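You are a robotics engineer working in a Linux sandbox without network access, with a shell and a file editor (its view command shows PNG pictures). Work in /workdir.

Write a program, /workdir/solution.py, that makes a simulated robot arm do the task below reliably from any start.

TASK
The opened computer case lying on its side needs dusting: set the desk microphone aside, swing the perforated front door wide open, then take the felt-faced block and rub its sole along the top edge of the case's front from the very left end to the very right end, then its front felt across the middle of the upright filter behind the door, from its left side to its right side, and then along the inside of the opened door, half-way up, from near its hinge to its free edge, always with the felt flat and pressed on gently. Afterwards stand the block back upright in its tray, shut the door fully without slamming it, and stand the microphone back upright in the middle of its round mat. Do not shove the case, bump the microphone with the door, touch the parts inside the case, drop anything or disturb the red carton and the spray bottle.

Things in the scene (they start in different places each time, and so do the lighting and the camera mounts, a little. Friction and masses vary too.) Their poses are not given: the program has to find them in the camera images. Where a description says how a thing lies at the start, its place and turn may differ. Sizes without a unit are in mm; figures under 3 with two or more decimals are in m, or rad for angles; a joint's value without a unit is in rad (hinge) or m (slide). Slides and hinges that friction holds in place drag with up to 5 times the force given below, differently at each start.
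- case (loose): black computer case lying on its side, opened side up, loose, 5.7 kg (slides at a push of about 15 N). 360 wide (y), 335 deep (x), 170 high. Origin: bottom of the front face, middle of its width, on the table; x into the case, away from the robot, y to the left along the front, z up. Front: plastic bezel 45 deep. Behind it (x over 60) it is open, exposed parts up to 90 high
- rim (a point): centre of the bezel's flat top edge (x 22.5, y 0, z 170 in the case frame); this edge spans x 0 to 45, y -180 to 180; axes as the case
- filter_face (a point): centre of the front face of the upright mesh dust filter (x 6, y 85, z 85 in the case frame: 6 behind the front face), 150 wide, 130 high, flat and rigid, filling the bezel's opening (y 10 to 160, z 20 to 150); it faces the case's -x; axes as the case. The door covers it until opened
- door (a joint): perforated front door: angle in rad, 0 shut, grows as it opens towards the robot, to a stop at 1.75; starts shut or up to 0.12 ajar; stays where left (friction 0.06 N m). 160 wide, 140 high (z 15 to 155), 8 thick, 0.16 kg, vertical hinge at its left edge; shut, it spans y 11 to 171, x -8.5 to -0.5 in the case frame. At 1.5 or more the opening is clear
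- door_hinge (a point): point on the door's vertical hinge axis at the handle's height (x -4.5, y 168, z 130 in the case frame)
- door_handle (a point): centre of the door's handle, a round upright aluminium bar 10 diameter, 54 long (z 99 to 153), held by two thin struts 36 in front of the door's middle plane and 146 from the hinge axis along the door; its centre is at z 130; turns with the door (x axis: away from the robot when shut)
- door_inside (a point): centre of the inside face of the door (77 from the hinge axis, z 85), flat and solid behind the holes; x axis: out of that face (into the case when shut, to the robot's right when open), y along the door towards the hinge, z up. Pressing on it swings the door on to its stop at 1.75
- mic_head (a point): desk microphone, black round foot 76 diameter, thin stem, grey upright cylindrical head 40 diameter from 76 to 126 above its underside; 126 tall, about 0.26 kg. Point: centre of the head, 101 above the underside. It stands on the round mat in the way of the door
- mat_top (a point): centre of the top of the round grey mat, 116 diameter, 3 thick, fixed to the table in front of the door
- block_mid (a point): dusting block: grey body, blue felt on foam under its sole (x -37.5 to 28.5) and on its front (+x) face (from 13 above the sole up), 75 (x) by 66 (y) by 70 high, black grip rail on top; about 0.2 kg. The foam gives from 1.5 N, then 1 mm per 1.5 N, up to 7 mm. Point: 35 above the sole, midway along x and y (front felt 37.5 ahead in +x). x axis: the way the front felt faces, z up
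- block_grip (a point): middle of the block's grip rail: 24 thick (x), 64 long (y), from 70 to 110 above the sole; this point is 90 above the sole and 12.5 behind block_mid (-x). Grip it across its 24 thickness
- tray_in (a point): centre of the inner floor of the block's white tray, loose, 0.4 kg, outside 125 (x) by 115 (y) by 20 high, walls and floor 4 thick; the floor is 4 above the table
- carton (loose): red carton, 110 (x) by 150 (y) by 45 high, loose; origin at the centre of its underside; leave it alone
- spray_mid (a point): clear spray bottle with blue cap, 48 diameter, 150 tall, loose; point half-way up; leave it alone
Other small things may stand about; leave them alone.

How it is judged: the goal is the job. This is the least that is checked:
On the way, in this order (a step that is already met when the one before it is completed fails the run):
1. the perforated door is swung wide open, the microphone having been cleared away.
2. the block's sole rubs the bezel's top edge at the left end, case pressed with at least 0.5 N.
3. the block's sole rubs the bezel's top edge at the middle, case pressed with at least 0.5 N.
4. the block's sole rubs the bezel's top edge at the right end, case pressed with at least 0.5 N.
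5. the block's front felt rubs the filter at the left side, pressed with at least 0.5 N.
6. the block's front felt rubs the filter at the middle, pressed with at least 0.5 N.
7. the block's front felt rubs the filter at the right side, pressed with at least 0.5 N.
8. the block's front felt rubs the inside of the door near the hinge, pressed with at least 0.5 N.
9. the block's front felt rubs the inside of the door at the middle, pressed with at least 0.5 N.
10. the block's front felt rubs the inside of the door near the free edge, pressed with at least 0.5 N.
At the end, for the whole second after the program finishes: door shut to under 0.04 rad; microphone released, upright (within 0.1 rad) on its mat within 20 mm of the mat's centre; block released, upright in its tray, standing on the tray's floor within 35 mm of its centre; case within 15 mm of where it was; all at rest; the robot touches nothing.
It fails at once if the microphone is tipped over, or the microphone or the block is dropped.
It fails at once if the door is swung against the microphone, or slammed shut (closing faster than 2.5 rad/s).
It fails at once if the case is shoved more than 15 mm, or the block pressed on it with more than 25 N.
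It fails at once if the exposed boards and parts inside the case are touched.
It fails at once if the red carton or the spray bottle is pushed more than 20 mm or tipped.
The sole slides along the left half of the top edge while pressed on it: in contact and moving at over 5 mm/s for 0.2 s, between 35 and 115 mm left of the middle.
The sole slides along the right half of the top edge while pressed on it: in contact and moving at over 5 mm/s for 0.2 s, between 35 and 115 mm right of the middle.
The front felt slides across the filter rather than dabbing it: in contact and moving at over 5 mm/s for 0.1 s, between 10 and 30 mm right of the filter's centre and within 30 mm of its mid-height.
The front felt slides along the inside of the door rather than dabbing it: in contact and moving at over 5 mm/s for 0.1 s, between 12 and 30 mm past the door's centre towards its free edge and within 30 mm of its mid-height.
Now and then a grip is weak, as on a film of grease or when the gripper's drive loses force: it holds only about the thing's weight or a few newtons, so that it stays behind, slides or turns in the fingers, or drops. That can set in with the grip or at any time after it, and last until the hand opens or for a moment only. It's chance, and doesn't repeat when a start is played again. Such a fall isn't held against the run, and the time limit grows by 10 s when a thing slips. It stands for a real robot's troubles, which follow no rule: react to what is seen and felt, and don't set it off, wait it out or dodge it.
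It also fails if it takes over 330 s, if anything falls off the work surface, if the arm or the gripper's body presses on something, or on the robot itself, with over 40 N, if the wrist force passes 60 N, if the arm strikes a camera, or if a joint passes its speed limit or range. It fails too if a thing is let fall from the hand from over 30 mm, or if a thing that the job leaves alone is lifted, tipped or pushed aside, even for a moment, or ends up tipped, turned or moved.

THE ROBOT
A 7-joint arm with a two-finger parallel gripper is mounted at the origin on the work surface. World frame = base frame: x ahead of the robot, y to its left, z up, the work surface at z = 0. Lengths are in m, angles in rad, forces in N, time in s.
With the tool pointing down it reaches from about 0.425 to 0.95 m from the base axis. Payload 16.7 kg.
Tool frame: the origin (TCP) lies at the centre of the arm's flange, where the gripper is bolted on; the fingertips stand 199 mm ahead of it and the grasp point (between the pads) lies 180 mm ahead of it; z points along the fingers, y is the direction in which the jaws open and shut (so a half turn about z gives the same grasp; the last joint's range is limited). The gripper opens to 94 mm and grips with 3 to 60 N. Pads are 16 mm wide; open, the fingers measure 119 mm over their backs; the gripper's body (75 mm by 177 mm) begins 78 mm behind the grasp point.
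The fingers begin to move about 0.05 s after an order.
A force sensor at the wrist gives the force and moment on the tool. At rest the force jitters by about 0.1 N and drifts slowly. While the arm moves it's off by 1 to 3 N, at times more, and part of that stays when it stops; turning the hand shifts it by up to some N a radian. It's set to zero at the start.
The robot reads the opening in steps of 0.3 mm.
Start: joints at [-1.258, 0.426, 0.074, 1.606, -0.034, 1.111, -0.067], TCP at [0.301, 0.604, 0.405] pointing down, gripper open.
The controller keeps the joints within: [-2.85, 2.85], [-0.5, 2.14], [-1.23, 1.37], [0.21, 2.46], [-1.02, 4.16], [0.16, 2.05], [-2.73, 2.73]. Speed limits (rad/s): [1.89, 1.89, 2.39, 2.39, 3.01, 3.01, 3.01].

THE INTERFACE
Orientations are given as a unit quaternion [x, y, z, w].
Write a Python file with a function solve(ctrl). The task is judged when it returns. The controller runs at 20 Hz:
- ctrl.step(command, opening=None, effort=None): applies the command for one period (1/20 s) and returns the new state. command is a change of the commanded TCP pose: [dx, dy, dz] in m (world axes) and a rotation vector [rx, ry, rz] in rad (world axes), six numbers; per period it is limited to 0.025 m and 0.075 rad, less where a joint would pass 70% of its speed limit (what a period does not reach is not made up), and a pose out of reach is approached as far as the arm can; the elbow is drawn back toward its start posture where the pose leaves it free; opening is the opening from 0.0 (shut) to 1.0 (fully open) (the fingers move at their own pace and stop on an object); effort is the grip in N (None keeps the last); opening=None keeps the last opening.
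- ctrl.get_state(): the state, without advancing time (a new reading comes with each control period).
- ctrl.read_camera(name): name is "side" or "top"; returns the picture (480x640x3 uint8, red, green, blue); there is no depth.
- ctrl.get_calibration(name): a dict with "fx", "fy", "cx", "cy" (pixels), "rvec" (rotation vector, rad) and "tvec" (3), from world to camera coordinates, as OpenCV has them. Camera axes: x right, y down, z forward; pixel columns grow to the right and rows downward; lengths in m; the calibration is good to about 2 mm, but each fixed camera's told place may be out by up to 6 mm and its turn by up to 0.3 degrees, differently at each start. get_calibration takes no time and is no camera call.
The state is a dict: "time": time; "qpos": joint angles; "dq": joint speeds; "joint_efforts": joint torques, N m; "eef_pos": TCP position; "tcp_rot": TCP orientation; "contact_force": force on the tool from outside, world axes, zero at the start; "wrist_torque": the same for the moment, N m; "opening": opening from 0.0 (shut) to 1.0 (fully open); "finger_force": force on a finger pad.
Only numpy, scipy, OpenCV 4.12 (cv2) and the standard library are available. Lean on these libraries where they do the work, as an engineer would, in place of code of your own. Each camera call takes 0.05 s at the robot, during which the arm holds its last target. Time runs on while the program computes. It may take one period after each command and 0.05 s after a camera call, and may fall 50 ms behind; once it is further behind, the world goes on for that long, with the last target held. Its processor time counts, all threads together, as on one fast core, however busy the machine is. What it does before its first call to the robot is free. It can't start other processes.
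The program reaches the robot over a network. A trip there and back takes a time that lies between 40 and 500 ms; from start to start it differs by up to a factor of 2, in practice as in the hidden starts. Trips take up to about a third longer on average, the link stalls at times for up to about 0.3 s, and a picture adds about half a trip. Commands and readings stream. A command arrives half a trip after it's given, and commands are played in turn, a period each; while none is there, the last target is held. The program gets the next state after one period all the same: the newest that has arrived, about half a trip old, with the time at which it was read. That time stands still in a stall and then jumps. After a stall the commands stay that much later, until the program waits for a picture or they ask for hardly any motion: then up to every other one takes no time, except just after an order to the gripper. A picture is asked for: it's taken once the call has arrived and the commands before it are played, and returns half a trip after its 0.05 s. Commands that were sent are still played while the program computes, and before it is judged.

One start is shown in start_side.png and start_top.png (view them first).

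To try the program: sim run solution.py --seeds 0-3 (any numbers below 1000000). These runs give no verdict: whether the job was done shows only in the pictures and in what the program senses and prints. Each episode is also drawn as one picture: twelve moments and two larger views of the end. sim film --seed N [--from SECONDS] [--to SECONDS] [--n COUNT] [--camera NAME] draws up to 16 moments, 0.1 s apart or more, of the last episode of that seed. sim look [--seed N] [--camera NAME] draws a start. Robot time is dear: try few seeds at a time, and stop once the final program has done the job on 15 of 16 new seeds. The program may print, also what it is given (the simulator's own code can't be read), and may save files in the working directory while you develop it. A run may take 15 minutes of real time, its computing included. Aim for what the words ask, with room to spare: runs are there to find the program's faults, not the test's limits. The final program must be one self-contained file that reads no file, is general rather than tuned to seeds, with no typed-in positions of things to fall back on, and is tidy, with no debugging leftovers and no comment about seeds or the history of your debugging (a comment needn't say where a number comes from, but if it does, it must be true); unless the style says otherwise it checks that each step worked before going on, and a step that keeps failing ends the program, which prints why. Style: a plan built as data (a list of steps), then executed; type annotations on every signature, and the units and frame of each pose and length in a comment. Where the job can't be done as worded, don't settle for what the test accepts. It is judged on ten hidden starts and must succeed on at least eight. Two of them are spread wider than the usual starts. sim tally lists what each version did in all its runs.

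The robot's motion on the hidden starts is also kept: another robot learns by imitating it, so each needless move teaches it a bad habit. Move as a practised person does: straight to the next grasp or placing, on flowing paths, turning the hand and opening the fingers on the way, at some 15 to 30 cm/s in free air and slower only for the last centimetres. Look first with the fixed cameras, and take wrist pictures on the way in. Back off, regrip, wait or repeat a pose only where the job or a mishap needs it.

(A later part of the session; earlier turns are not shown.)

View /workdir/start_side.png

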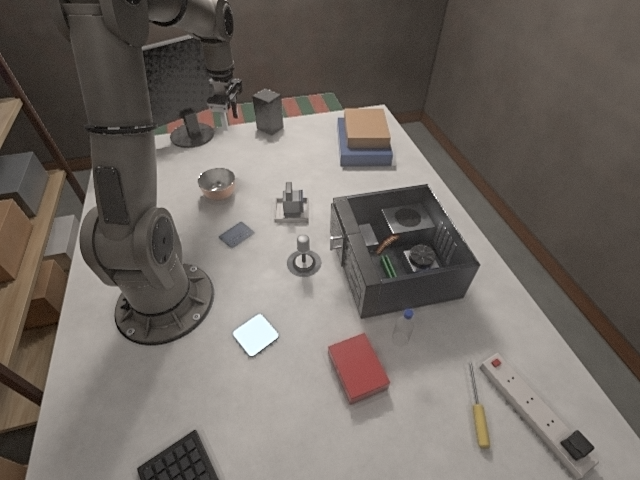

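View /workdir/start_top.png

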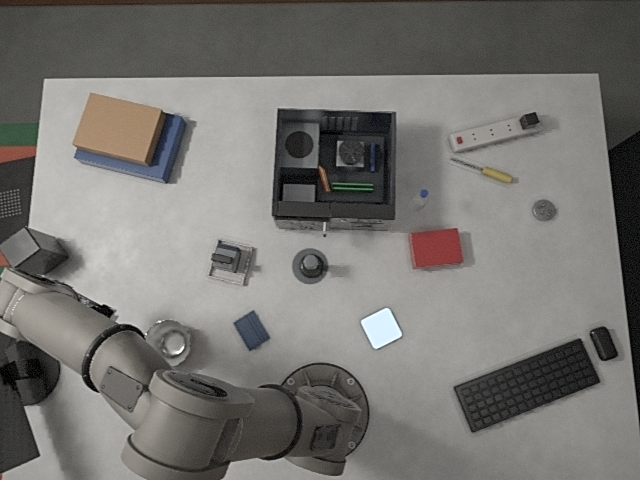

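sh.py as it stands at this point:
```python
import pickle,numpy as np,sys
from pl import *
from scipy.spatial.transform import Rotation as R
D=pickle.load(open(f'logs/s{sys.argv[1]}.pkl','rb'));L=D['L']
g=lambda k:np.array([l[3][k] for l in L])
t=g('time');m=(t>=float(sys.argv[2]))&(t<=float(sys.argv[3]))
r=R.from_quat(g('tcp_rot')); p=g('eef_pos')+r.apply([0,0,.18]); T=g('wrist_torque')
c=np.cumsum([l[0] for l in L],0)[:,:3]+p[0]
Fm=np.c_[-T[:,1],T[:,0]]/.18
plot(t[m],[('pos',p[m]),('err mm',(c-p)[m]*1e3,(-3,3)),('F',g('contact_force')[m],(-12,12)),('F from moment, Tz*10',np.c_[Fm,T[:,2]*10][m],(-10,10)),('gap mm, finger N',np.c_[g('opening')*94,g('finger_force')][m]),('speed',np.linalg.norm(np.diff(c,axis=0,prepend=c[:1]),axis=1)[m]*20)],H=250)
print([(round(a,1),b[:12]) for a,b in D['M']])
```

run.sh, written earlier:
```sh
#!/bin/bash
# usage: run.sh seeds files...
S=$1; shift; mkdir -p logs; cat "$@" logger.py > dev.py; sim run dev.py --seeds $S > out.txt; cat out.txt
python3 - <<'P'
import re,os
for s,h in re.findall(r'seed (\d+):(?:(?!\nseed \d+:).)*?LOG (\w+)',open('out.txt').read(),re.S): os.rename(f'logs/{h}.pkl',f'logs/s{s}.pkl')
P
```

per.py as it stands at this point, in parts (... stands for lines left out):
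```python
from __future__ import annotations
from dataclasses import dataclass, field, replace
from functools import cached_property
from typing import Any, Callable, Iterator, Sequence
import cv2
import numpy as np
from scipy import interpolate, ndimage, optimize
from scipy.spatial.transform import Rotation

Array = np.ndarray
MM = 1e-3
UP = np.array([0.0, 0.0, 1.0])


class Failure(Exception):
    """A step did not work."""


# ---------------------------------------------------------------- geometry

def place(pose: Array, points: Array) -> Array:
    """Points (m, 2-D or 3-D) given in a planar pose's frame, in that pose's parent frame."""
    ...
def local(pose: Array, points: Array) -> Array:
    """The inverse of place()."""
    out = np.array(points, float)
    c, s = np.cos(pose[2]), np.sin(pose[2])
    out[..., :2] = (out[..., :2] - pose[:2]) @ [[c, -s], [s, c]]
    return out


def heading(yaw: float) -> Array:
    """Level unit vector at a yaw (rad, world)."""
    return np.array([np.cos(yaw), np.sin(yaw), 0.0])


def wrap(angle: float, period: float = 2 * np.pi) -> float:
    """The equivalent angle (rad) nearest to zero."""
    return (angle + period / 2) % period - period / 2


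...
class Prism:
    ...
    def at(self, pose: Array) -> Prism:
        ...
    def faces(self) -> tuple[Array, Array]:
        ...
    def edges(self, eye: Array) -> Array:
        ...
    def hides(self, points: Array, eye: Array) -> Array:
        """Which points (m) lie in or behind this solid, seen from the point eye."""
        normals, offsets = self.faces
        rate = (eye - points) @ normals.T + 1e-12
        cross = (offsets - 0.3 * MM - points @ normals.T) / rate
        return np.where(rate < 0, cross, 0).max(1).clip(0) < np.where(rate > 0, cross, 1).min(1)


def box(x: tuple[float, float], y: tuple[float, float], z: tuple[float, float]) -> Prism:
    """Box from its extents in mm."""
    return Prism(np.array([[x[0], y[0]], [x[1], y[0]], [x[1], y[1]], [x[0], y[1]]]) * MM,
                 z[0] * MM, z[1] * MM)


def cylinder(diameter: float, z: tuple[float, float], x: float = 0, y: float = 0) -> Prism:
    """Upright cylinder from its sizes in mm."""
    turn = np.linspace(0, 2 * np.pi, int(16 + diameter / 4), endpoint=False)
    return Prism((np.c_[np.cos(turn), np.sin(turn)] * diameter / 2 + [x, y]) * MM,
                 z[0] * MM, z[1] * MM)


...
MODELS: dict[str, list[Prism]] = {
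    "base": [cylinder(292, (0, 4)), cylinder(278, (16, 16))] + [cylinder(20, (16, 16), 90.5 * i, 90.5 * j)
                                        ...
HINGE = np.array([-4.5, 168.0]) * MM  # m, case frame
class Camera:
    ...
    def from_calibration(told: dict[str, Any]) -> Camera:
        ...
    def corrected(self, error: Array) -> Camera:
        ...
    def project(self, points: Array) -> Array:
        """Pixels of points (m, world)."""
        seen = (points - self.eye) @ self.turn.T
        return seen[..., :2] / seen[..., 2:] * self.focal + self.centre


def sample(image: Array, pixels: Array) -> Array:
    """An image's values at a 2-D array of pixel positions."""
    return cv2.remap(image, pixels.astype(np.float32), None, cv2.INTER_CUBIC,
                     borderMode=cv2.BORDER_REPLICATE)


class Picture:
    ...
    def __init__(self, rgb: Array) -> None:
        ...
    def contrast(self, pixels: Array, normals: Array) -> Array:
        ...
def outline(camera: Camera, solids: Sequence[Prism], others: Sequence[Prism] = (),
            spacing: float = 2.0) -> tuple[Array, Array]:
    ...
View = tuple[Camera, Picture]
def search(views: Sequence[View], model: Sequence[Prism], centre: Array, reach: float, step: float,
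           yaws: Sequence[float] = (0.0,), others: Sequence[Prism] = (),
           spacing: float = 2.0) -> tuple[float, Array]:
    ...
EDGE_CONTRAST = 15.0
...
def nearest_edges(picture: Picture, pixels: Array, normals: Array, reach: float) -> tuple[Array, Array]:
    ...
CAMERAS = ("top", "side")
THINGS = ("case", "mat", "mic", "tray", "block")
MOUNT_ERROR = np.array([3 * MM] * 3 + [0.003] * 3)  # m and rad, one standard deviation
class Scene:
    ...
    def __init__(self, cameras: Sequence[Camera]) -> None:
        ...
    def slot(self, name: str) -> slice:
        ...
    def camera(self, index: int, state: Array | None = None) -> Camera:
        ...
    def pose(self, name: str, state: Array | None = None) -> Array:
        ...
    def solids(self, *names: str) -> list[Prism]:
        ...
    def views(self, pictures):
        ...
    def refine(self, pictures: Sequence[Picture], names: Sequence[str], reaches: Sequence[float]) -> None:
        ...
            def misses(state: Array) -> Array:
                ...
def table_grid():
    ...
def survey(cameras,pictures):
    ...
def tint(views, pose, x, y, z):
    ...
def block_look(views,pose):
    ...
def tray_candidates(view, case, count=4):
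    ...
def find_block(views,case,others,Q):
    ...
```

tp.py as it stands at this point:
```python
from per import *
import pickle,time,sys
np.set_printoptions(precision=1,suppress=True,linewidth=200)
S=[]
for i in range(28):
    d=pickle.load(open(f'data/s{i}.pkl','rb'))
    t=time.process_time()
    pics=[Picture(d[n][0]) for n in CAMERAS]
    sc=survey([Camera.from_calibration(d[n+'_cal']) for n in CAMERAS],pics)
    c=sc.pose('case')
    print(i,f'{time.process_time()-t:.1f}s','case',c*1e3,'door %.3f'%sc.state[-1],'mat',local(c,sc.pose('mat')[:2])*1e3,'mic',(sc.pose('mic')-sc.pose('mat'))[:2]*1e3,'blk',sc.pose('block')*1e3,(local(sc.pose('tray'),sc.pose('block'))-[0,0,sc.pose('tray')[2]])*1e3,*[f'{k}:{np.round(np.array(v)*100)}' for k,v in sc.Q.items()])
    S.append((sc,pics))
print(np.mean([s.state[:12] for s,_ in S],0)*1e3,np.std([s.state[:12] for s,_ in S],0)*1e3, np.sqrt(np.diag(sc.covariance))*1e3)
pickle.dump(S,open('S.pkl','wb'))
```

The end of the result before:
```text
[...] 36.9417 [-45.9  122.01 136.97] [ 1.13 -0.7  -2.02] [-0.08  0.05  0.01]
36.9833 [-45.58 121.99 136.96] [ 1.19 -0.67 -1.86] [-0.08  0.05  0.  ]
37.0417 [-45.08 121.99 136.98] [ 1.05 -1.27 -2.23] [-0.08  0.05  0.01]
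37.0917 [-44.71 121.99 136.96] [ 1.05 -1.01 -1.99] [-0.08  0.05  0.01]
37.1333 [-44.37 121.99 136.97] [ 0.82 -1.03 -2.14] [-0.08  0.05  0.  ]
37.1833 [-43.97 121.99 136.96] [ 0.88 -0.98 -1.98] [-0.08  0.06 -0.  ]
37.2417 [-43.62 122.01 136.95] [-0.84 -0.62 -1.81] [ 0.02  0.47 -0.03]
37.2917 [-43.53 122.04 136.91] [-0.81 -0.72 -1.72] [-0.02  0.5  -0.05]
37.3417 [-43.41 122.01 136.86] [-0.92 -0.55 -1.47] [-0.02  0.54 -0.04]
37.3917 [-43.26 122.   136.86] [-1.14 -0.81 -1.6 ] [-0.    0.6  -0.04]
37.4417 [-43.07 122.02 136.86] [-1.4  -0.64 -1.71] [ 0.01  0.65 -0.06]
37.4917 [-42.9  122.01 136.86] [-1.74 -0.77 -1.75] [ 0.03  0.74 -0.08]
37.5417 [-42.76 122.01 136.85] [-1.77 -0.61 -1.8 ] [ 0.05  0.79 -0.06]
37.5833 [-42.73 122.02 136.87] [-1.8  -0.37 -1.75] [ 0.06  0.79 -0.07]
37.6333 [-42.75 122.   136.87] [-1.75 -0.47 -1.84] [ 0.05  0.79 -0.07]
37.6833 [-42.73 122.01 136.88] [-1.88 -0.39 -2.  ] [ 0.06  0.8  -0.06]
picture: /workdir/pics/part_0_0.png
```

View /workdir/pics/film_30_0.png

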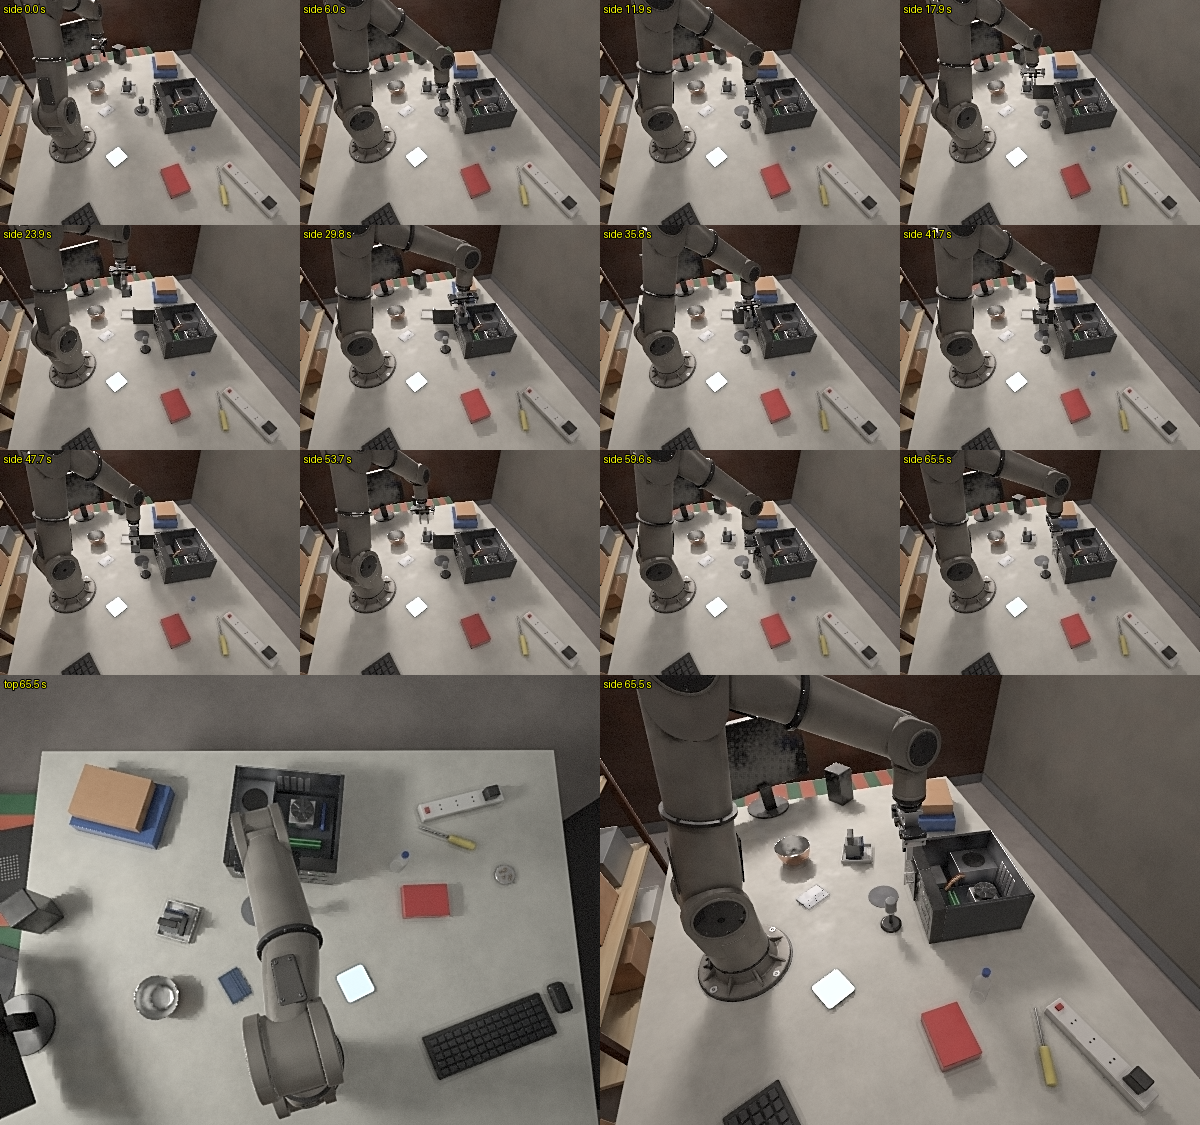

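```bash
cd /workdir; cat > a_vision.py <<'E'
"""Dust the front of an opened computer case with a felt-faced block.

The two fixed cameras locate the things by fitting edge models to the pictures; the robot's own
base plate, and later the door's hinge as felt by the hand, take out the cameras' mounting errors.
The job itself is the list PLAN at the end of this file.

Lengths are in m, angles in rad, forces in N, unless marked mm. Frames:
  world  the robot's base; z = 0 is the table
  case   bottom of the front face, middle of its width; x into the case, y to the left
  door   on the hinge axis; x out of the door's inside, y from the free edge to the hinge
  block  under the middle of the block; x the way the front felt faces
A planar pose is (x, y, yaw) in the world frame. A hand pose is (x, y, z, yaw) of the grasp point
in the world frame, with the fingers pointing down and the jaws moving at right angles to the yaw.
"""
from __future__ import annotations

from collections import deque
from dataclasses import dataclass, replace
from functools import cached_property
from typing import Any, Callable, Iterable, Sequence

import cv2
import numpy as np
from scipy import interpolate, ndimage, optimize
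from scipy.spatial.transform import Rotation

Array = np.ndarray
Span = tuple[float, float]
MM = 1e-3
UP = np.array([0.0, 0.0, 1.0])
QUARTER = np.pi / 2


class Failure(Exception):
    """A step did not work."""


# -------------------------------------------------------------------------------------- geometry

def place(pose: Array, points: Array) -> Array:
    """World coordinates of points (m, 2-D or 3-D) given in the frame of a planar pose."""
    out = np.array(points, float)
    c, s = np.cos(pose[2]), np.sin(pose[2])
    out[..., :2] = out[..., :2] @ [[c, s], [-s, c]] + pose[:2]
    return out


def local(pose: Array, points: Array) -> Array:
    """The inverse of place()."""
    out = np.array(points, float)
    c, s = np.cos(pose[2]), np.sin(pose[2])
    out[..., :2] = (out[..., :2] - pose[:2]) @ [[c, -s], [s, c]]
    return out


def mm(*lengths: float) -> Array:
    """Lengths given in mm, in m."""
    return np.array(lengths, float) * MM


def heading(yaw: float) -> Array:
    """Level unit vector at a yaw (rad, world)."""
    return np.array([np.cos(yaw), np.sin(yaw), 0.0])


def wrap(angle: float, period: float = 2 * np.pi) -> float:
    """The equivalent angle (rad) nearest to zero."""
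    return (angle + period / 2) % period - period / 2


@dataclass(frozen=True)
class Prism:
    """Upright convex solid, in the frame of a thing or of the world."""
    corners: Array  # m, x-y outline, counter-clockwise
    bottom: float   # m
    top: float      # m

    def at(self, pose: Array) -> Prism:
        return replace(self, corners=place(pose, self.corners))

    @cached_property
    def faces(self) -> tuple[Array, Array]:
        """Outward normals and offsets (m) of the sides, the top and the bottom."""
        side = np.roll(self.corners, -1, 0) - self.corners
        out = side[:, ::-1] * [1, -1] / np.linalg.norm(side, axis=1, keepdims=True)
        return (np.r_[np.c_[out, np.zeros(len(out))], [UP, -UP]],
                np.r_[(out * self.corners).sum(1), self.top, -self.bottom])

    def edges(self, eye: Array) -> Array:
        """End points (m) of the edges that show from the point eye, which lies above."""
        normals, offsets = self.faces
        facing = (normals @ eye > offsets)[:-2]
        before = np.roll(facing, 1)
        upright = facing | before if len(facing) == 4 else facing ^ before
        low, high = (np.c_[self.corners, np.full(len(facing), z)] for z in (self.bottom, self.top))
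        return np.r_[np.stack([high, np.roll(high, -1, 0)], 1),
                     np.stack([low, np.roll(low, -1, 0)], 1)[facing],
                     np.stack([low, high], 1)[upright]]

    def hides(self, points: Array, eye: Array) -> Array:
        """Which points (m) lie in or behind this solid, seen from the point eye."""
        normals, offsets = self.faces
        rate = (eye - points) @ normals.T + 1e-12
        cross = (offsets - 0.3 * MM - points @ normals.T) / rate
        return np.where(rate < 0, cross, 0).max(1).clip(0) < np.where(rate > 0, cross, 1).min(1)


def box(x: Span, y: Span, z: Span) -> Prism:
    """Box from its extents in mm."""
    return Prism(np.array([mm(x[0], y[0]), mm(x[1], y[0]), mm(x[1], y[1]), mm(x[0], y[1])]), *mm(*z))


def cylinder(diameter: float, z: Span, x: float = 0, y: float = 0) -> Prism:
    """Upright cylinder from its sizes in mm."""
    turn = np.linspace(0, 2 * np.pi, int(16 + diameter / 4), endpoint=False)
    return Prism(np.c_[np.cos(turn), np.sin(turn)] * diameter / 2 * MM + mm(x, y), *mm(*z))


# mm, each in its thing's own frame with z = 0 on the table; "base" is the robot's base plate.
MODELS: dict[str, list[Prism]] = {
    "base": [cylinder(292, (0, 4)), cylinder(278, (16, 16))]
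            + [cylinder(20, (16, 16), 90.5 * i, 90.5 * j) for i, j in ((1, 1), (1, -1), (-1, -1))],
    "case": [box((0, 335), (-180, 180), (0, 170))],
    "door": [box((-4, 4), (-157, 3), (15, 155)), cylinder(10, (99, 153), -36, -146)],
    "mat": [cylinder(116, (3, 3))],
    "mic": [cylinder(76, (3, 10)), cylinder(40, (79, 129))],
    "tray": [box((-62.5, 62.5), (-57.5, 57.5), (20, 20))],
    "block": [box((-37.5, 23.5), (-32, 32), (4, 74)), box((23.5, 37.5), (-33, 33), (17, 74)),
              box((-24.5, -0.5), (-32, 32), (74, 114))],
}
# Parts of a model not to be matched (mm, same frames): behind the arm; the case's shiny rear edge.
MASKS: dict[str, list[Prism]] = {
    "base": [cylinder(190, (0, 400)), cylinder(190, (100, 600), -40, 110)],
    "case": [box((333, 337), (-182, 182), (168, 172))],
}
OCCLUDERS = {"case": ("door", "mic"), "door": ("case",), "mat": ("mic",),
             "tray": ("block", "case", "mic"), "block": ("case", "mic")}
HINGE = mm(-4.5, 168)  # m, case frame
CASE_CENTRE = mm(167.5, 0)  # m, case frame


# ---------------------------------------------------------------------------------------- vision

CAMERAS = ("top", "side")
GAMMA = 2.2
EDGE_CONTRAST = 15.0  # grey levels per pixel of a clear edge
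GOOD_MATCH = 0.3      # least edge score of a thing that is really there
CELL = 4 * MM         # m, pitch of the table map
TABLE = np.stack(np.meshgrid(np.arange(0.15, 1.05, CELL), np.arange(-0.75, 0.75, CELL), [0.0],
                             indexing="ij"), -1)[:, :, 0]  # m, world: the cells of the table map
TABLE_RADIUS = np.hypot(TABLE[..., 0], TABLE[..., 1])  # m from the base axis
MOUNT_ERROR = np.array([3 * MM] * 3 + [0.003] * 3)  # m and rad, one standard deviation


@dataclass(frozen=True)
class Camera:
    turn: Array    # rotation matrix, world to camera
    eye: Array     # m, world
    focal: Array   # pixels
    centre: Array  # pixels

    @staticmethod
    def from_calibration(told: dict[str, Any]) -> Camera:
        turn = Rotation.from_rotvec(told["rvec"]).as_matrix()
        return Camera(turn, -turn.T @ told["tvec"], np.array([told["fx"], told["fy"]]),
                      np.array([told["cx"], told["cy"]]))

    def corrected(self, error: Array) -> Camera:
        """This camera shifted by error[:3] (m, world) and turned by error[3:] (rad, camera)."""
        return replace(self, eye=self.eye + error[:3], turn=cv2.Rodrigues(error[3:])[0] @ self.turn)

    def project(self, points: Array) -> Array:
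        """Pixels of points (m, world)."""
        seen = (points - self.eye) @ self.turn.T
        return seen[..., :2] / seen[..., 2:] * self.focal + self.centre


def sample(image: Array, pixels: Array) -> Array:
    """An image's values at a 2-D array of pixel positions."""
    return cv2.remap(image, pixels.astype(np.float32), None, cv2.INTER_CUBIC,
                     borderMode=cv2.BORDER_REPLICATE)


class Picture:
    """A camera image with its gradients of brightness (in linear light) and of blueness."""

    def __init__(self, rgb: Array) -> None:
        self.rgb = rgb.astype(np.float32)
        self.grey = self.rgb.mean(2)
        layers = np.dstack([self.grey ** GAMMA, 1.5 * (self.rgb[..., 2] - self.rgb[..., 0])])
        self.slopes = np.dstack([cv2.Sobel(layers, -1, 1, 0), cv2.Sobel(layers, -1, 0, 1)]) / 8
        level = cv2.GaussianBlur(self.grey, (0, 0), 4)[..., None] + 5
        self.slopes[..., ::2] /= GAMMA * level ** (GAMMA - 1)

    def contrast(self, pixels: Array, normals: Array) -> tuple[Array, Array]:
        """Gradient across and along M edges with the given normals, at N x M pixels."""
        slopes = sample(self.slopes, pixels)
        across = slopes[..., :2] * normals[:, :1] + slopes[..., 2:] * normals[:, 1:]
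        along = slopes[..., 0] * normals[:, 1] - slopes[..., 2] * normals[:, 0]
        return np.hypot(across[..., 0], across[..., 1]), abs(along)

    def nearest_edges(self, pixels: Array, normals: Array, reach: float) -> tuple[Array, Array]:
        """Offset (pixels) along each normal to the best edge within reach, and its weight."""
        ticks = np.arange(-reach, reach + 0.01, 0.25)
        across, _ = self.contrast(pixels + ticks[:, None, None] * normals, normals)
        across = ndimage.gaussian_filter1d(across, 1.0, axis=0)
        peaks = np.zeros(across.shape)
        peaks[1:-1] = across[1:-1] * (across[1:-1] > np.maximum(across[:-2], across[2:]))
        best = (peaks * np.exp(-(ticks[:, None] / reach) ** 2)).argmax(0)
        return ticks[best], np.tanh(peaks[best, np.arange(len(best))] / EDGE_CONTRAST)


View = tuple[Camera, Picture]
Match = tuple[float, Array]  # score, planar pose


def outline(camera: Camera, solids: Sequence[Prism], others: Sequence[Prism],
            spacing: float = 2.0) -> tuple[Array, Array]:
    """Points (m, world) spacing pixels apart on the solids' visible edges, and image normals."""
    ends = np.concatenate([solid.edges(camera.eye) for solid in solids])
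    span = np.diff(camera.project(ends), axis=1)[:, 0]
    length = np.linalg.norm(span, axis=1) + 1e-9
    run = np.cumsum(length)
    marks = np.arange(spacing / 2, run[-1], spacing)
    edge = np.searchsorted(run, marks)
    share = ((run[edge] - marks) / length[edge])[:, None]
    points = ends[edge, 0] * share + ends[edge, 1] * (1 - share)
    normals = span[edge, ::-1] * [1, -1] / length[edge, None]
    seen = ~np.any([solid.hides(points, camera.eye) for solid in (*solids, *others)], 0)
    return points[seen], normals[seen]


def best_of(matches: Iterable[Match]) -> Match:
    return max(matches, key=lambda match: match[0])


def search(views: Sequence[View], model: Sequence[Prism], centre: Array, reach: float, step: float,
           yaws: Iterable[float] = (0.0,), others: Sequence[Prism] = (),
           spacing: float = 2.0) -> Match:
    """The model's best edge match on a grid (reach and step in m) around centre (m, world)."""
    ticks = np.arange(-reach, reach + step / 2, step)
    shifts = np.stack(np.meshgrid(ticks, ticks, [0.0]), -1).reshape(-1, 3)
    matches = []
    for yaw in yaws:
        solids = [solid.at(np.r_[centre[:2], yaw]) for solid in model]
        scores = []
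        for camera, picture in views:
            points, normals = outline(camera, solids, others, spacing)
            if len(points) > 5:
                slopes = picture.contrast(camera.project(points + shifts[:, None]), normals)
                across, along = np.tanh(np.array(slopes) / EDGE_CONTRAST).mean(2)
                scores.append(across - along / 2)
        score = np.mean(scores or [np.zeros(len(shifts))], 0)
        matches.append((score.max(), np.r_[centre[:2] + shifts[score.argmax(), :2], yaw]))
    return best_of(matches)


def accepted(name: str, match: Match) -> Array:
    """The planar pose of a match that is good enough."""
    if match[0] < GOOD_MATCH:
        raise Failure(f"the cameras do not show the {name}")
    return match[1]


def table_map(view: View, height: float) -> Array:
    """The picture's colours at the table map's cells, lifted to a height (m)."""
    return sample(view[1].rgb, view[0].project(TABLE + UP * height)).clip(1)


def peaks(score: Array, count: int) -> list[tuple[int, int]]:
    """Cells of the highest local maxima in a table map."""
    rows, columns = np.nonzero(score == ndimage.maximum_filter(score, 31))
    return [(rows[i], columns[i]) for i in np.argsort(-score[rows, columns])[:count]]


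def block_likeness(top: View) -> Array:
    """Table map that is high on small, dark, colourless things."""
    tone = np.log(cv2.GaussianBlur(table_map(top, 0.07), (0, 0), 0.02 / CELL) + 5)
    shade = tone.max(2)
    dark = ndimage.grey_closing(shade, int(0.15 / CELL)) - shade
    return dark.clip(0, 0.3) - np.ptp(tone - np.median(tone, (0, 1)), axis=2)


def tray_guesses(top: View, case: Array) -> list[Array]:
    """Planar poses of the squares most like the tray with the block in it, away from the case."""
    level = table_map(top, 0.02).mean(2)
    slope = np.dstack([cv2.Sobel(level, -1, 0, 1), cv2.Sobel(level, -1, 1, 0)]) / 8 / EDGE_CONTRAST
    yaws = np.arange(0, QUARTER, np.pi / 24)
    squares = []
    for yaw in yaws:
        kernel = np.zeros((51, 51), np.float32)
        for side in range(4):
            ends = place(np.array([25, 25, yaw + side * QUARTER]),
                         np.array([mm(58, -52), mm(58, 52)]) / CELL)
            cv2.line(kernel, *ends[:, ::-1].round().astype(int), (-1.0) ** side, 2)
        ahead, aside = (np.tanh(abs(slope @ heading(a)[:2])) for a in (yaw, yaw + QUARTER))
        squares.append(cv2.filter2D(np.float32(ahead - aside), -1, kernel / abs(kernel).sum()))
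    in_case = local(case, TABLE)
    allowed = (TABLE_RADIUS > 0.33) & ((in_case[..., 0] < -0.05) | (abs(in_case[..., 1]) > 0.22))
    return [np.r_[TABLE[cell][:2], yaws[np.argmax([square[cell] for square in squares])]]
            for cell in peaks((np.max(squares, 0) + block_likeness(top)) * allowed, 4)]


def felt_score(views: Sequence[View], pose: Array) -> float:
    """Bonus for a block pose that puts the front felt on blue and the body on grey."""
    def blueness(x: Span) -> float:  # x in mm, block frame
        patch = np.stack(np.meshgrid(np.linspace(*x, 4), np.linspace(-28, 28, 12), [74.0]), -1)
        ratios = []
        for camera, picture in views:
            seen = sample(picture.rgb, camera.project(place(pose, patch[:, :, 0] * MM)))
            tint = (seen.mean((0, 1)).clip(1) / np.median(picture.rgb[::16, ::16], (0, 1)))
            ratios.append(np.log(tint[2] / tint[0]))
        return float(np.mean(ratios))

    return 0.2 * np.tanh((blueness((27, 35)) - abs(blueness((6, 18)))) / 0.15)


def find_block(views: Sequence[View], guesses: Sequence[Array]) -> Match:
    """The upright block near one of some planar poses, each good to about a quarter turn."""
    matches = [search(views, MODELS["block"], guess, 24 * MM, 4 * MM,
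                      guess[2] + side * QUARTER + np.linspace(-0.24, 0.24, 5), spacing=4)
               for guess in guesses for side in range(4)]
    _, pose = best_of((score + felt_score(views, pose), pose) for score, pose in matches)
    return search(views, MODELS["block"], pose, 6 * MM, 1.5 * MM,
                  wrap(pose[2]) + np.linspace(-0.12, 0.12, 7))


class Scene:
    """Joint estimate of the cameras' mounting errors, the things' planar poses and the door angle."""
    THINGS = ("case", "mat", "mic", "tray", "block")

    def __init__(self, cameras: Sequence[Camera]) -> None:
        self.told = cameras
        self.mounts = 6 * len(cameras)
        self.state = np.zeros(self.mounts + 3 * len(self.THINGS) + 1)
        self.covariance = np.eye(len(self.state))

    def slot(self, name: str) -> slice:
        start = self.mounts + 3 * self.THINGS.index(name)
        return slice(start, start + 3)

    def __setitem__(self, name: str, pose: Array) -> None:
        self.state[self.slot(name)] = pose

    def __getitem__(self, name: str) -> Array:
        return self.pose(name, self.state)

    def pose(self, name: str, state: Array) -> Array:
        """A thing's planar pose according to a state vector."""
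        if name == "base":
            return np.zeros(3)
        if name == "door":
            case = self.pose("case", state)
            return np.r_[place(case, HINGE), case[2] - state[-1]]
        return state[self.slot(name)].copy()

    @property
    def door_angle(self) -> float:
        return float(self.state[-1])

    @door_angle.setter
    def door_angle(self, angle: float) -> None:
        self.state[-1] = angle

    def cameras(self, state: Array) -> list[Camera]:
        return [told.corrected(state[6 * i:6 * i + 6]) for i, told in enumerate(self.told)]

    def views(self, pictures: Sequence[Picture]) -> list[View]:
        return list(zip(self.cameras(self.state), pictures))

    def solids(self, *names: str) -> list[Prism]:
        return [solid.at(self[name]) for name in names for solid in MODELS[name]]

    def survey(self, pictures: Sequence[Picture]) -> None:
        """Find everything in the first pictures."""
        for i, view in enumerate(self.views(pictures)):
            _, base = search([view], MODELS["base"], np.zeros(2), 18 * MM, 1.5 * MM,
                             others=MASKS["base"])
            self.state[6 * i:6 * i + 2] = -base[:2]
        self.refine(pictures, ["base"], [2, 1.5])

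        views = self.views(pictures)
        grey = table_map(views[0], 0.17).mean(2)
        dark = -ndimage.uniform_filter(grey - np.median(grey), int(0.35 / CELL), mode="constant")
        centred = [solid.at(np.r_[-CASE_CENTRE, 0]) for solid in MODELS["case"]]
        middle = accepted("case", search(views, centred, TABLE[peaks(dark, 1)[0]], 48 * MM, 6 * MM,
                                         np.linspace(-0.6, 0.6, 31), spacing=8))
        self["case"] = np.r_[place(middle, -CASE_CENTRE), middle[2]]
        self.refine(pictures, ["base", "case"], [5, 3, 2])

        views = self.views(pictures)
        self.find_door(views, np.arange(0, 0.2, 0.01))
        _, mat = search(views, MODELS["mat"], place(self["case"], mm(-140, 85)), 0.12, 3 * MM,
                        spacing=3)
        self["mic"] = accepted("microphone", search(views, MODELS["mic"], mat, 36 * MM, 2 * MM))
        self["mat"] = accepted("mat", search(views, MODELS["mat"], mat, 12 * MM, 2 * MM,
                                             others=self.solids("mic")))
        block = accepted("block", find_block(views, tray_guesses(views[0], self["case"])))
        self["block"] = block
        self["tray"] = accepted("tray", search(views, MODELS["tray"], block, 30 * MM, 2.5 * MM,
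                                               block[2] + np.linspace(-0.4, 0.4, 17),
                                               self.solids("block")))
        self.refine(pictures, list(MODELS), [2, 1.5, 1.5])

    def find_door(self, views: Sequence[View], angles: Array) -> None:
        """Set the door angle to that of the given ones (rad) which fits the pictures best."""
        yaw = self["case"][2]
        door = accepted("door", search(views, MODELS["door"], self["door"], 0, MM, yaw - angles,
                                       self.solids("case"), spacing=1))
        self.door_angle = yaw - door[2]

    def refine(self, pictures: Sequence[Picture], names: Sequence[str],
               reaches: Sequence[float]) -> None:
        """Fit the cameras and the named things to the edges found within each reach (pixels)."""
        spread = np.r_[np.tile(MOUNT_ERROR, len(self.told)), np.full(len(self.state) - self.mounts, 0.1)]
        spread[[self.slot(name).stop - 1 for name in ("mat", "mic")]] = 1e-5  # round: no yaw
        for reach in reaches:
            marks, trust = [], []
            for i, (camera, picture) in enumerate(self.views(pictures)):
                for name in names:
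                    others = self.solids(*(n for n in OCCLUDERS.get(name, ()) if n in names))
                    others += [mask.at(self[name]) for mask in MASKS.get(name, ())]
                    points, normals = outline(camera, self.solids(name), others)
                    if len(points):
                        pixels = camera.project(points)
                        offset, weight = picture.nearest_edges(pixels, normals, reach)
                        marks.append((i, name, local(self[name], points), normals,
                                      (pixels * normals).sum(1) + offset))
                        trust.append(weight * min(1, np.sqrt(60 / len(weight))))

            def misses(state: Array) -> Array:  # pixels
                cameras = self.cameras(state)
                return np.concatenate([
                    (cameras[i].project(place(self.pose(name, state), points)) * normals).sum(1) - edge
                    for i, name, points, normals, edge in marks])

            miss, slopes = misses(self.state), optimize.approx_fprime(self.state, misses, 1e-6)
            pull = self.state / spread ** 2 * (np.arange(len(spread)) < self.mounts)
            change = np.zeros(len(self.state))
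            for _ in range(5):
                weight = np.concatenate(trust) / (1 + ((miss + slopes @ change) / (0.3 * reach)) ** 2)
                self.covariance = np.linalg.inv(slopes.T * weight @ slopes + np.diag(spread ** -2))
                change = -self.covariance @ (slopes.T @ (weight * miss) + pull)
            self.state += change

    def feel_hinge(self, hinge: Array) -> None:
        """Move the case to a hinge position found by touch (m, world); the rest follows in part."""
        slopes = optimize.approx_fprime(self.state, lambda s: self.pose("door", s)[:2], 1e-6)
        gain = self.covariance @ slopes.T @ np.linalg.inv(
            slopes @ self.covariance @ slopes.T + np.eye(2) * (0.7 * MM) ** 2)
        self.state += gain @ (hinge - self["door"][:2])
        self.covariance -= gain @ slopes @ self.covariance
        self["case"] += np.r_[hinge - self["door"][:2], 0]


def find_parking(scene: Scene, top: View) -> Array:
    """A free spot (m, world) for the microphone, clear of the door's swing and of the dusting."""
    tone = np.log(cv2.GaussianBlur(table_map(top, 0.0), (0, 0), 1) + 5)
    tint = np.ptp(tone - np.median(tone, (0, 1)), axis=2)
    busy = (np.hypot(*np.gradient(tone.mean(2))) > 0.11) | (tint > 0.2)
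    busy &= np.linalg.norm(TABLE[..., :2] - scene["mat"][:2], axis=2) > 0.08
    busy |= abs(local(scene["tray"], TABLE)).max(2) < 0.07
    room = ndimage.distance_transform_edt(~ndimage.binary_fill_holes(busy)) * CELL
    in_case = local(scene["case"], TABLE)
    allowed = (in_case[..., 0] < -0.08) & (in_case[..., 1] < -0.055) & (TABLE_RADIUS > 0.41)
    cost = np.linalg.norm(TABLE[..., :2] - scene["mat"][:2], axis=2)
    cost += 10 * (0.07 - room).clip(0) + 2 * (0.43 - TABLE_RADIUS).clip(0)
    return TABLE[np.unravel_index(np.where(allowed, cost, np.inf).argmin(), cost.shape)][:2]
E
cat > b_motion.py <<'E'


# ---------------------------------------------------------------------------------------- motion

PERIOD = 0.05        # s
GRASP_AHEAD = 0.180  # m from the flange to the grasp point
SENSOR_ARM = 0.225   # m from the grasp point up to the point the wrist moment refers to
FULL_GAP = 0.094     # m between the open pads
TURN_RADIUS = 0.17   # m of path that one rad of hand turn counts for
FREE_SPEED = 0.25    # m/s
ACCELERATION = 0.5   # m/s^2
CREEP = 0.015        # m/s, when feeling for a contact
BUMP = 15.0          # N; more than this in free air is a collision

Watch = Callable[[], None]  # called every period; raises Failure to stop a move


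def path(points: Sequence[Array], speed: float, end_speed: float = 0.0,
         rounding: float = 0.05) -> Array:
    """Hand poses, one per period, through hand poses with the corners rounded off (m)."""
    scale = np.array([1, 1, 1, TURN_RADIUS])
    corners = np.array(points) * scale
    corners = corners[np.r_[True, np.linalg.norm(np.diff(corners, axis=0), axis=1) > 1e-5]]
    if len(corners) < 2:
        return corners / scale
    knots, t = [corners[0]], np.linspace(0, 1, 15)[:, None]
    for before, corner, after in zip(corners, corners[1:], corners[2:]):
        enter, leave = (corner + (end - corner) * min(0.49, rounding / np.linalg.norm(end - corner))
                        for end in (before, after))
        knots.extend((1 - t) ** 2 * enter + 2 * t * (1 - t) * corner + t ** 2 * leave)
    knots.append(corners[-1])
    run = np.r_[0, np.cumsum(np.linalg.norm(np.diff(knots, axis=0), axis=1))]
    curve = interpolate.make_interp_spline(run, knots, k=1)
    s = np.linspace(0, run[-1], int(np.clip(run[-1] / MM, 9, 400)))
    bend = np.linalg.norm(np.gradient(np.gradient(curve(s), s, axis=0), s, axis=0), axis=1)
    limit = np.minimum(speed ** 2, 1.5 * ACCELERATION / (ndimage.uniform_filter1d(bend, 5) + 1e-3))
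    limit = np.minimum(limit, (end_speed + 0.02 + 5 * (s[-1] - s)) ** 2)  # gentle last centimetres
    limit[[0, -1]] = 0, end_speed ** 2
    pace = np.sqrt((limit + 2 * ACCELERATION * abs(s[:, None] - s)).min(1))
    time = np.r_[0, np.cumsum(2 * np.diff(s) / (pace[1:] + pace[:-1]))]
    ticks = np.linspace(0, time[-1], int(np.ceil(time[-1] / PERIOD)) + 1)[1:]
    return curve(np.interp(ticks, time, s)) / scale


def at_height(pose: Array, z: float) -> Array:
    """A hand pose moved to height z (m, world)."""
    return np.r_[pose[:2], z, pose[3]]


def shifted(pose: Array, shift: Array) -> Array:
    """A hand pose moved by shift (m, world)."""
    return pose + np.r_[shift, 0]


class Arm:
    """The robot, commanded by hand poses."""

    def __init__(self, ctrl: Any) -> None:
        self.ctrl = ctrl
        self.width, self.effort = FULL_GAP, 10.0  # m and N, as ordered
        self.loads: deque[Array] = deque(maxlen=8)
        self.zero = np.zeros(3)
        self.time = -1.0
        self.read(ctrl.step(np.zeros(6)))
        self.goal = self.pose.copy()  # hand pose, as commanded

    def read(self, state: dict[str, Any]) -> None:
        axes = Rotation.from_quat(state["tcp_rot"]).as_matrix()
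        yaw = wrap(np.arctan2(axes[1, 0], axes[0, 0]) - QUARTER) + QUARTER
        self.pose = np.r_[state["eef_pos"] + GRASP_AHEAD * axes[:, 2], yaw]  # hand pose, as measured
        self.gap = state["opening"] * FULL_GAP  # m
        self.squeeze = state["finger_force"]
        self.fresh, self.time = state["time"] > self.time, state["time"]
        if self.fresh:
            moment = state["wrist_torque"]
            self.loads.append(np.array([-moment[1], moment[0], state["contact_force"][2]]))

    def force(self, below: float = 0.0, readings: int = 3) -> Array:
        """Force (world) since the last tare(), acting a length (m) below the grasp point.

        Its level part comes from the wrist moment, which is far quieter than the force reading.
        """
        lever = SENSOR_ARM + below
        return (np.median(list(self.loads)[-readings:], 0) - self.zero) / [lever, lever, 1]

    def tare(self, readings: int = 4) -> None:
        self.zero = np.median(list(self.loads)[-readings:], 0)

    def tick(self, pose: Array) -> None:
        """Command a hand pose for one period."""
        change, self.goal = pose - self.goal, pose.copy()
        self.read(self.ctrl.step(np.r_[change[:3], 0, 0, change[3]], self.width / FULL_GAP, self.effort))

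    def move(self, *poses: Array, speed: float = FREE_SPEED, rounding: float = 0.05,
             watch: Watch | None = None) -> None:
        """Travel through hand poses in free air."""
        for pose in path([self.goal, *poses], speed, rounding=rounding):
            self.tick(pose)
            if watch:
                watch()
            if np.linalg.norm(self.force(readings=5)) > BUMP:
                self.halt()
                raise Failure("the hand bumped into something")

    def wait(self, done: Callable[[], bool], limit: float) -> bool:
        """Hold the pose until done(), for at most limit seconds."""
        for _ in range(round(limit / PERIOD)):
            if done():
                return True
            self.tick(self.goal)
        return done()

    def arrive(self) -> None:
        """Let the readings catch up with the commands."""
        if not self.wait(lambda: abs(self.pose - self.goal)[:3].max() < 1.5 * MM, 1.5):
            self.goal = self.pose.copy()
            raise Failure("the arm did not reach its pose")

    def halt(self) -> None:
        """Go back to the pose last measured, undoing the commands still on their way."""
        for pose in path([self.goal, self.pose], FREE_SPEED):
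            self.tick(pose)

    def touch(self, direction: Array, travel: float, lead: float, felt: Callable[[], bool]) -> bool:
        """Creep up to travel (m) along a direction (world) until felt().

        The command never leads the measured pose by more than lead (m), so a slow or stalled link
        cannot drive the hand in deep.
        """
        start, sent = self.goal.copy(), 0.0
        for _ in range(round((2 + 8 * travel / CREEP) / PERIOD)):
            reached = (self.pose - start)[:3] @ direction
            if felt() or reached > travel:
                break
            sent = max(sent, min(sent + CREEP * PERIOD, reached + lead))
            self.tick(shifted(start, sent * direction))
        return felt()

    def grip(self, size: float, effort: float) -> None:
        """Close on something of a size (m)."""
        self.width, self.effort = 0.0, effort
        gaps: deque[float] = deque(maxlen=3)

        def closed() -> bool:
            if self.fresh:
                gaps.append(self.gap)
            return len(gaps) == 3 and np.ptp(gaps) < 0.4 * MM and self.gap < size + 4 * MM

        if not self.wait(closed, 2.0) or abs(self.gap - size) > 4 * MM:
            raise Failure(f"the fingers closed to {self.gap / MM:.0f} mm, not {size / MM:.0f} mm")

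    def release(self, width: float) -> None:
        """Open towards a width (m) until the pads are clear."""
        clear = min(self.gap + 8 * MM, width - MM)
        self.width = width
        self.wait(lambda: self.gap > clear, 1.5)


# ------------------------------------------------------------------------------------------- job

HAND_CRUISE = 0.205   # m, world z of the grasp point: the fingers clear everything
BLOCK_CRUISE = 0.285  # m, world z of the grasp point: the held block clears everything
STANDOFF = 7 * MM     # m from a surface at which the hand starts feeling for it

MIC_SIZE, MIC_OPEN, MIC_EFFORT = 40 * MM, 64 * MM, 20.0  # m, m, N
MIC_GRIP = 101 * MM   # m above the microphone's underside
MIC_LIFT = 18 * MM    # m from the table to its underside when carried
MAT_TOP = 3 * MM      # m, world z

BAR_SIZE, BAR_OPEN, BAR_EFFORT = 10 * MM, 34 * MM, 12.0  # m, m, N
HANDLE = mm(-36, -146, 139)  # m, door frame: the grasp point on the handle
DOOR_STOP = 1.75      # rad
DOOR_WIDE = 1.735     # rad, just short of the stop
SWING_SPEED = 0.11    # m/s of the handle

RAIL_SIZE, RAIL_OPEN, RAIL_EFFORT = 24 * MM, 50 * MM, 55.0  # m, m, N
RAIL_GRIP = mm(-12.5, 0, 91.5)  # m, block frame with z = 0 at the sole
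TRAY_FLOOR = 4 * MM   # m, world z
SOLE = mm(-4.5, 0, 0)          # m, same frame: centre of the sole
FRONT = mm(37.5, 0, 41.5)      # m, same frame: centre of the front felt
FOAM_PRELOAD = 1.5    # N before the foam gives
FOAM_RATE = 1200.0    # N/m, foam and arm in series


@dataclass(frozen=True)
class Stroke:
    """One pass of a felt over a surface."""
    frame: str    # the thing that carries the surface
    felt: Array   # m, block frame: the point of the felt that follows the line
    start: Array  # m, in frame
    end: Array    # m, in frame
    facing: float  # rad, yaw of the block in frame
    force: float  # N
    speed: float  # m/s
    lead_in: Sequence[Array]  # m, from start in frame: way points of the felt point
    lead_out: Array  # m, from end in frame: where the felt point leaves to


class Job:
    """The skills that the plan is made of."""

    def __init__(self, ctrl: Any) -> None:
        self.ctrl = ctrl
        self.scene = Scene([Camera.from_calibration(ctrl.get_calibration(name)) for name in CAMERAS])
        pictures = self.look()
        self.scene.survey(pictures)
        self.parking = find_parking(self.scene, self.scene.views(pictures)[0])  # m, world
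        self.arm = Arm(ctrl)
        self.exit: list[Array] = []  # hand poses that the next move has to leave by

    def look(self) -> list[Picture]:
        return [Picture(rgb) for rgb in [self.ctrl.read_camera(name) for name in CAMERAS]]

    def go(self, *poses: Array, watch: Watch | None = None) -> None:
        exit_poses, self.exit = self.exit, []
        self.arm.move(*exit_poses, *poses, watch=watch)
        self.arm.arrive()

    def reach(self, pose: Array, width: float) -> None:
        """Bring the empty hand, opened to a width (m), down on to a hand pose."""
        self.arm.width = width
        self.go(at_height(pose, HAND_CRUISE), pose)
        self.arm.tare()

    def let_go(self, width: float) -> None:
        self.arm.release(width)
        self.exit = [at_height(self.arm.goal, HAND_CRUISE)]

    def holding(self, size: float) -> None:
        if abs(self.arm.gap - size) > 4 * MM:
            raise Failure("the grip slipped")

    def set_down(self, lead: float) -> bool:
        arm = self.arm
        arm.tare()
        return arm.touch(-UP, STANDOFF + 3 * MM, lead, lambda: arm.force(readings=2)[2] > 1.6)

    # Microphone

    def move_mic(self, to_mat: bool) -> None:
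        arm, scene = self.arm, self.scene
        source = scene["mic"][:2]
        target = scene["mat"][:2] if to_mat else self.parking
        way = target - source
        yaw = np.pi + wrap(np.arctan2(way[1], way[0]) + QUARTER, np.pi)
        floor = MAT_TOP * (np.linalg.norm(source - scene["mat"][:2]) < 0.058)
        self.reach(np.r_[source, floor + MIC_GRIP, yaw], MIC_OPEN)
        arm.grip(MIC_SIZE, MIC_EFFORT)
        down = np.r_[target, MAT_TOP * to_mat + MIC_GRIP + STANDOFF, yaw]
        arm.move(at_height(arm.goal, MIC_GRIP + MIC_LIFT), at_height(down, MIC_GRIP + MIC_LIFT), down, speed=0.16)
        arm.arrive()
        print("mic down", self.set_down(1.0 * MM), arm.pose[2])
        scene["mic"] = np.r_[target, 0]
        self.let_go(MIC_OPEN)

    # Door

    def handle(self, hinge: Array, angle: float) -> Array:
        """Hand pose on the handle for a hinge position (m, world) and door angle (rad)."""
        yaw = self.scene["case"][2] - angle
        return np.r_[place(np.r_[hinge, yaw], HANDLE), yaw + np.pi]

    def swing_door(self, target: float) -> None:
        arm, scene = self.arm, self.scene
        hinge, angle = scene["door"][:2], scene.door_angle
        self.reach(self.handle(hinge, angle), BAR_OPEN)
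        arm.grip(BAR_SIZE, BAR_EFFORT)
        doubt, rise = np.eye(2) * (2 * MM) ** 2, 0.0
        radius = abs(HANDLE[1])
        arc = path([np.array([a * radius, 0, 0, 0]) for a in (angle, target)], SWING_SPEED)
        for angle in arc[:, 0] / radius:
            self.holding(BAR_SIZE)
            if arm.fresh:
                along = heading(arm.pose[3] - QUARTER)[:2]
                force = arm.force(readings=2)
                miss = (arm.pose[:2] - hinge) @ along + radius + force[:2] @ along / 8000
                doubt += np.eye(2) * (0.05 * MM) ** 2
                gain = doubt @ along / (along @ doubt @ along + (0.5 * MM) ** 2)
                hinge = hinge + gain * miss
                doubt -= np.outer(gain, along @ doubt)
                rise += force[2] * 0.006 * MM
            arm.tick(shifted(self.handle(hinge, angle), rise * UP))
        if target < 0.5:
            inward = -heading(arm.goal[3])
            drag = -arm.force()[:2] @ inward[:2]
            print("shut", drag, arm.touch(inward, 9 * MM, 1.2 * MM, lambda: -arm.force(readings=2)[:2] @ inward[:2] > drag + 2), local(np.r_[hinge, scene["case"][2]], arm.pose[:2]))
        print("hinge", ((hinge - scene["door"][:2]) / MM).round(1), rise)
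        scene.feel_hinge(hinge)
        scene.door_angle = target
        self.let_go(BAR_OPEN)

    # Block

    def block_hand(self, felt: Array, point: Array, yaw: float) -> Array:
        """Hand pose that puts a point of the block (m, block frame) at a point (m, world)."""
        return np.r_[place(np.r_[point[:2], yaw], RAIL_GRIP - felt) + point[2] * UP, yaw + QUARTER]

    def take_block(self) -> None:
        block = self.scene["block"]
        self.reach(self.block_hand(np.zeros(3), np.r_[block[:2], TRAY_FLOOR], block[2]), RAIL_OPEN)
        self.arm.grip(RAIL_SIZE, RAIL_EFFORT)
        self.exit = [at_height(self.arm.goal, BLOCK_CRUISE)]

    def rub(self, stroke: Stroke) -> None:
        arm = self.arm
        if stroke.frame == "door":
            self.scene.door_angle = DOOR_STOP
        frame = self.scene[stroke.frame]
        yaw = frame[2] + stroke.facing
        into = -UP if stroke.felt is SOLE else heading(yaw)
        below = RAIL_GRIP[2] - stroke.felt[2]

        def hand(point: Array) -> Array:
            return self.block_hand(stroke.felt, place(frame, point), yaw)

        def pressure(readings: int = 3) -> float:
            return -arm.force(below, readings) @ into

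        start, end = hand(stroke.start), hand(stroke.end)
        self.go(*(hand(stroke.start + way) for way in stroke.lead_in), shifted(start, -STANDOFF * into),
                watch=lambda: self.holding(RAIL_SIZE))
        arm.tare()
        if not arm.touch(into, STANDOFF + 6 * MM, 2.5 * MM, lambda: pressure(2) > 1.2):
            raise Failure("the felt met nothing")
        depth = (arm.pose - start)[:3] @ into + (stroke.force - max(pressure(1), FOAM_PRELOAD)) / FOAM_RATE
        d0=depth
        arm.tick(shifted(start, depth * into))
        P=[]
        for pose in path([start, end], stroke.speed):
            self.holding(RAIL_SIZE)
            if arm.fresh:
                depth += (stroke.force - pressure()) / FOAM_RATE * PERIOD / 0.6
                P.append(pressure())
            arm.tick(shifted(pose, depth * into))
        print("rub depth %.1f -> %.1f force %.1f..%.1f"%(d0/MM,depth/MM,min(P),max(P)))
        self.exit = [hand(stroke.end + way) for way in stroke.lead_out]

    def return_block(self) -> None:
        arm, tray = self.arm, self.scene["tray"]
        pose = self.block_hand(np.zeros(3), np.r_[tray[:2], TRAY_FLOOR + STANDOFF], tray[2])
        self.go(at_height(pose, BLOCK_CRUISE), pose, watch=lambda: self.holding(RAIL_SIZE))
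        print("block down", self.set_down(2.5 * MM), arm.pose[2])
        self.let_go(RAIL_OPEN)

    def withdraw(self) -> None:
        self.go()


RIM = Stroke("case", SOLE, mm(21, 163, 170), mm(21, -163, 170), 0.0, 4.0, 0.11,
             [mm(0, 0, 24)], [mm(0, 0, 15), mm(-60, 100, 15)])
FILTER = Stroke("case", FRONT, mm(6, 123, 86), mm(6, 47, 86), 0.0, 3.5, 0.05,
                [mm(-35, -8, 140), mm(-35, -8, 0), mm(-15, 0, 0)], [mm(-35, 5, 0)])
DOOR = Stroke("door", FRONT, mm(4, -42, 86), mm(4, -135, 86), np.pi, 3.0, 0.06,
              [mm(25, -25, 0)], [mm(22, 0, 0), mm(22, 0, 149)])


@dataclass(frozen=True)
class Step:
    title: str
    skill: Callable[..., None]
    arguments: tuple = ()


PLAN = [
    Step("set the microphone aside", Job.move_mic, (False,)),
    Step("open the door", Job.swing_door, (DOOR_WIDE,)),
    Step("take the block", Job.take_block),
    Step("dust the top edge", Job.rub, (RIM,)),
    Step("dust the filter", Job.rub, (FILTER,)),
    Step("dust the inside of the door", Job.rub, (DOOR,)),
    Step("stand the block in its tray", Job.return_block),
    Step("shut the door", Job.swing_door, (0.03,)),
    Step("stand the microphone on its mat", Job.move_mic, (True,)),
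    Step("withdraw", Job.withdraw),
]


def solve(ctrl: Any) -> None:
    job = Job(ctrl)
    for step in PLAN:
        step.skill(job, *step.arguments)
E
cat > tp.py <<'E'
from a_vision import *
import pickle,time
T=[]
for i in range(28):
    d=pickle.load(open(f'data/s{i}.pkl','rb'))
    pics=[Picture(d[n][0]) for n in CAMERAS]
    sc=Scene([Camera.from_calibration(d[n+'_cal']) for n in CAMERAS]); sc.survey(pics)
    v=sc.views(pics)[0]; p=find_parking(sc,v)
    print(i,(local(sc['case'],p)*1e3).round(),round(np.hypot(*p),3),(sc['block']*1e3).round())
    im=d['top'][0][...,::-1].copy(); cv2.circle(im,tuple(v[0].project(np.r_[p,0]).round().astype(int)),12,(0,255,0),1); T.append(im[170:350,160:500])
cv2.imwrite('m.png',np.vstack([np.hstack(T[i:i+4]) for i in range(0,28,4)]))
E
OMP_NUM_THREADS=1 python3 tp.py; ./run.sh 0-3 a_vision.py b_motion.py;  python3 sh.py 1 0 27; cp p.png p1.png;  python3 sh.py 1 27 70
```

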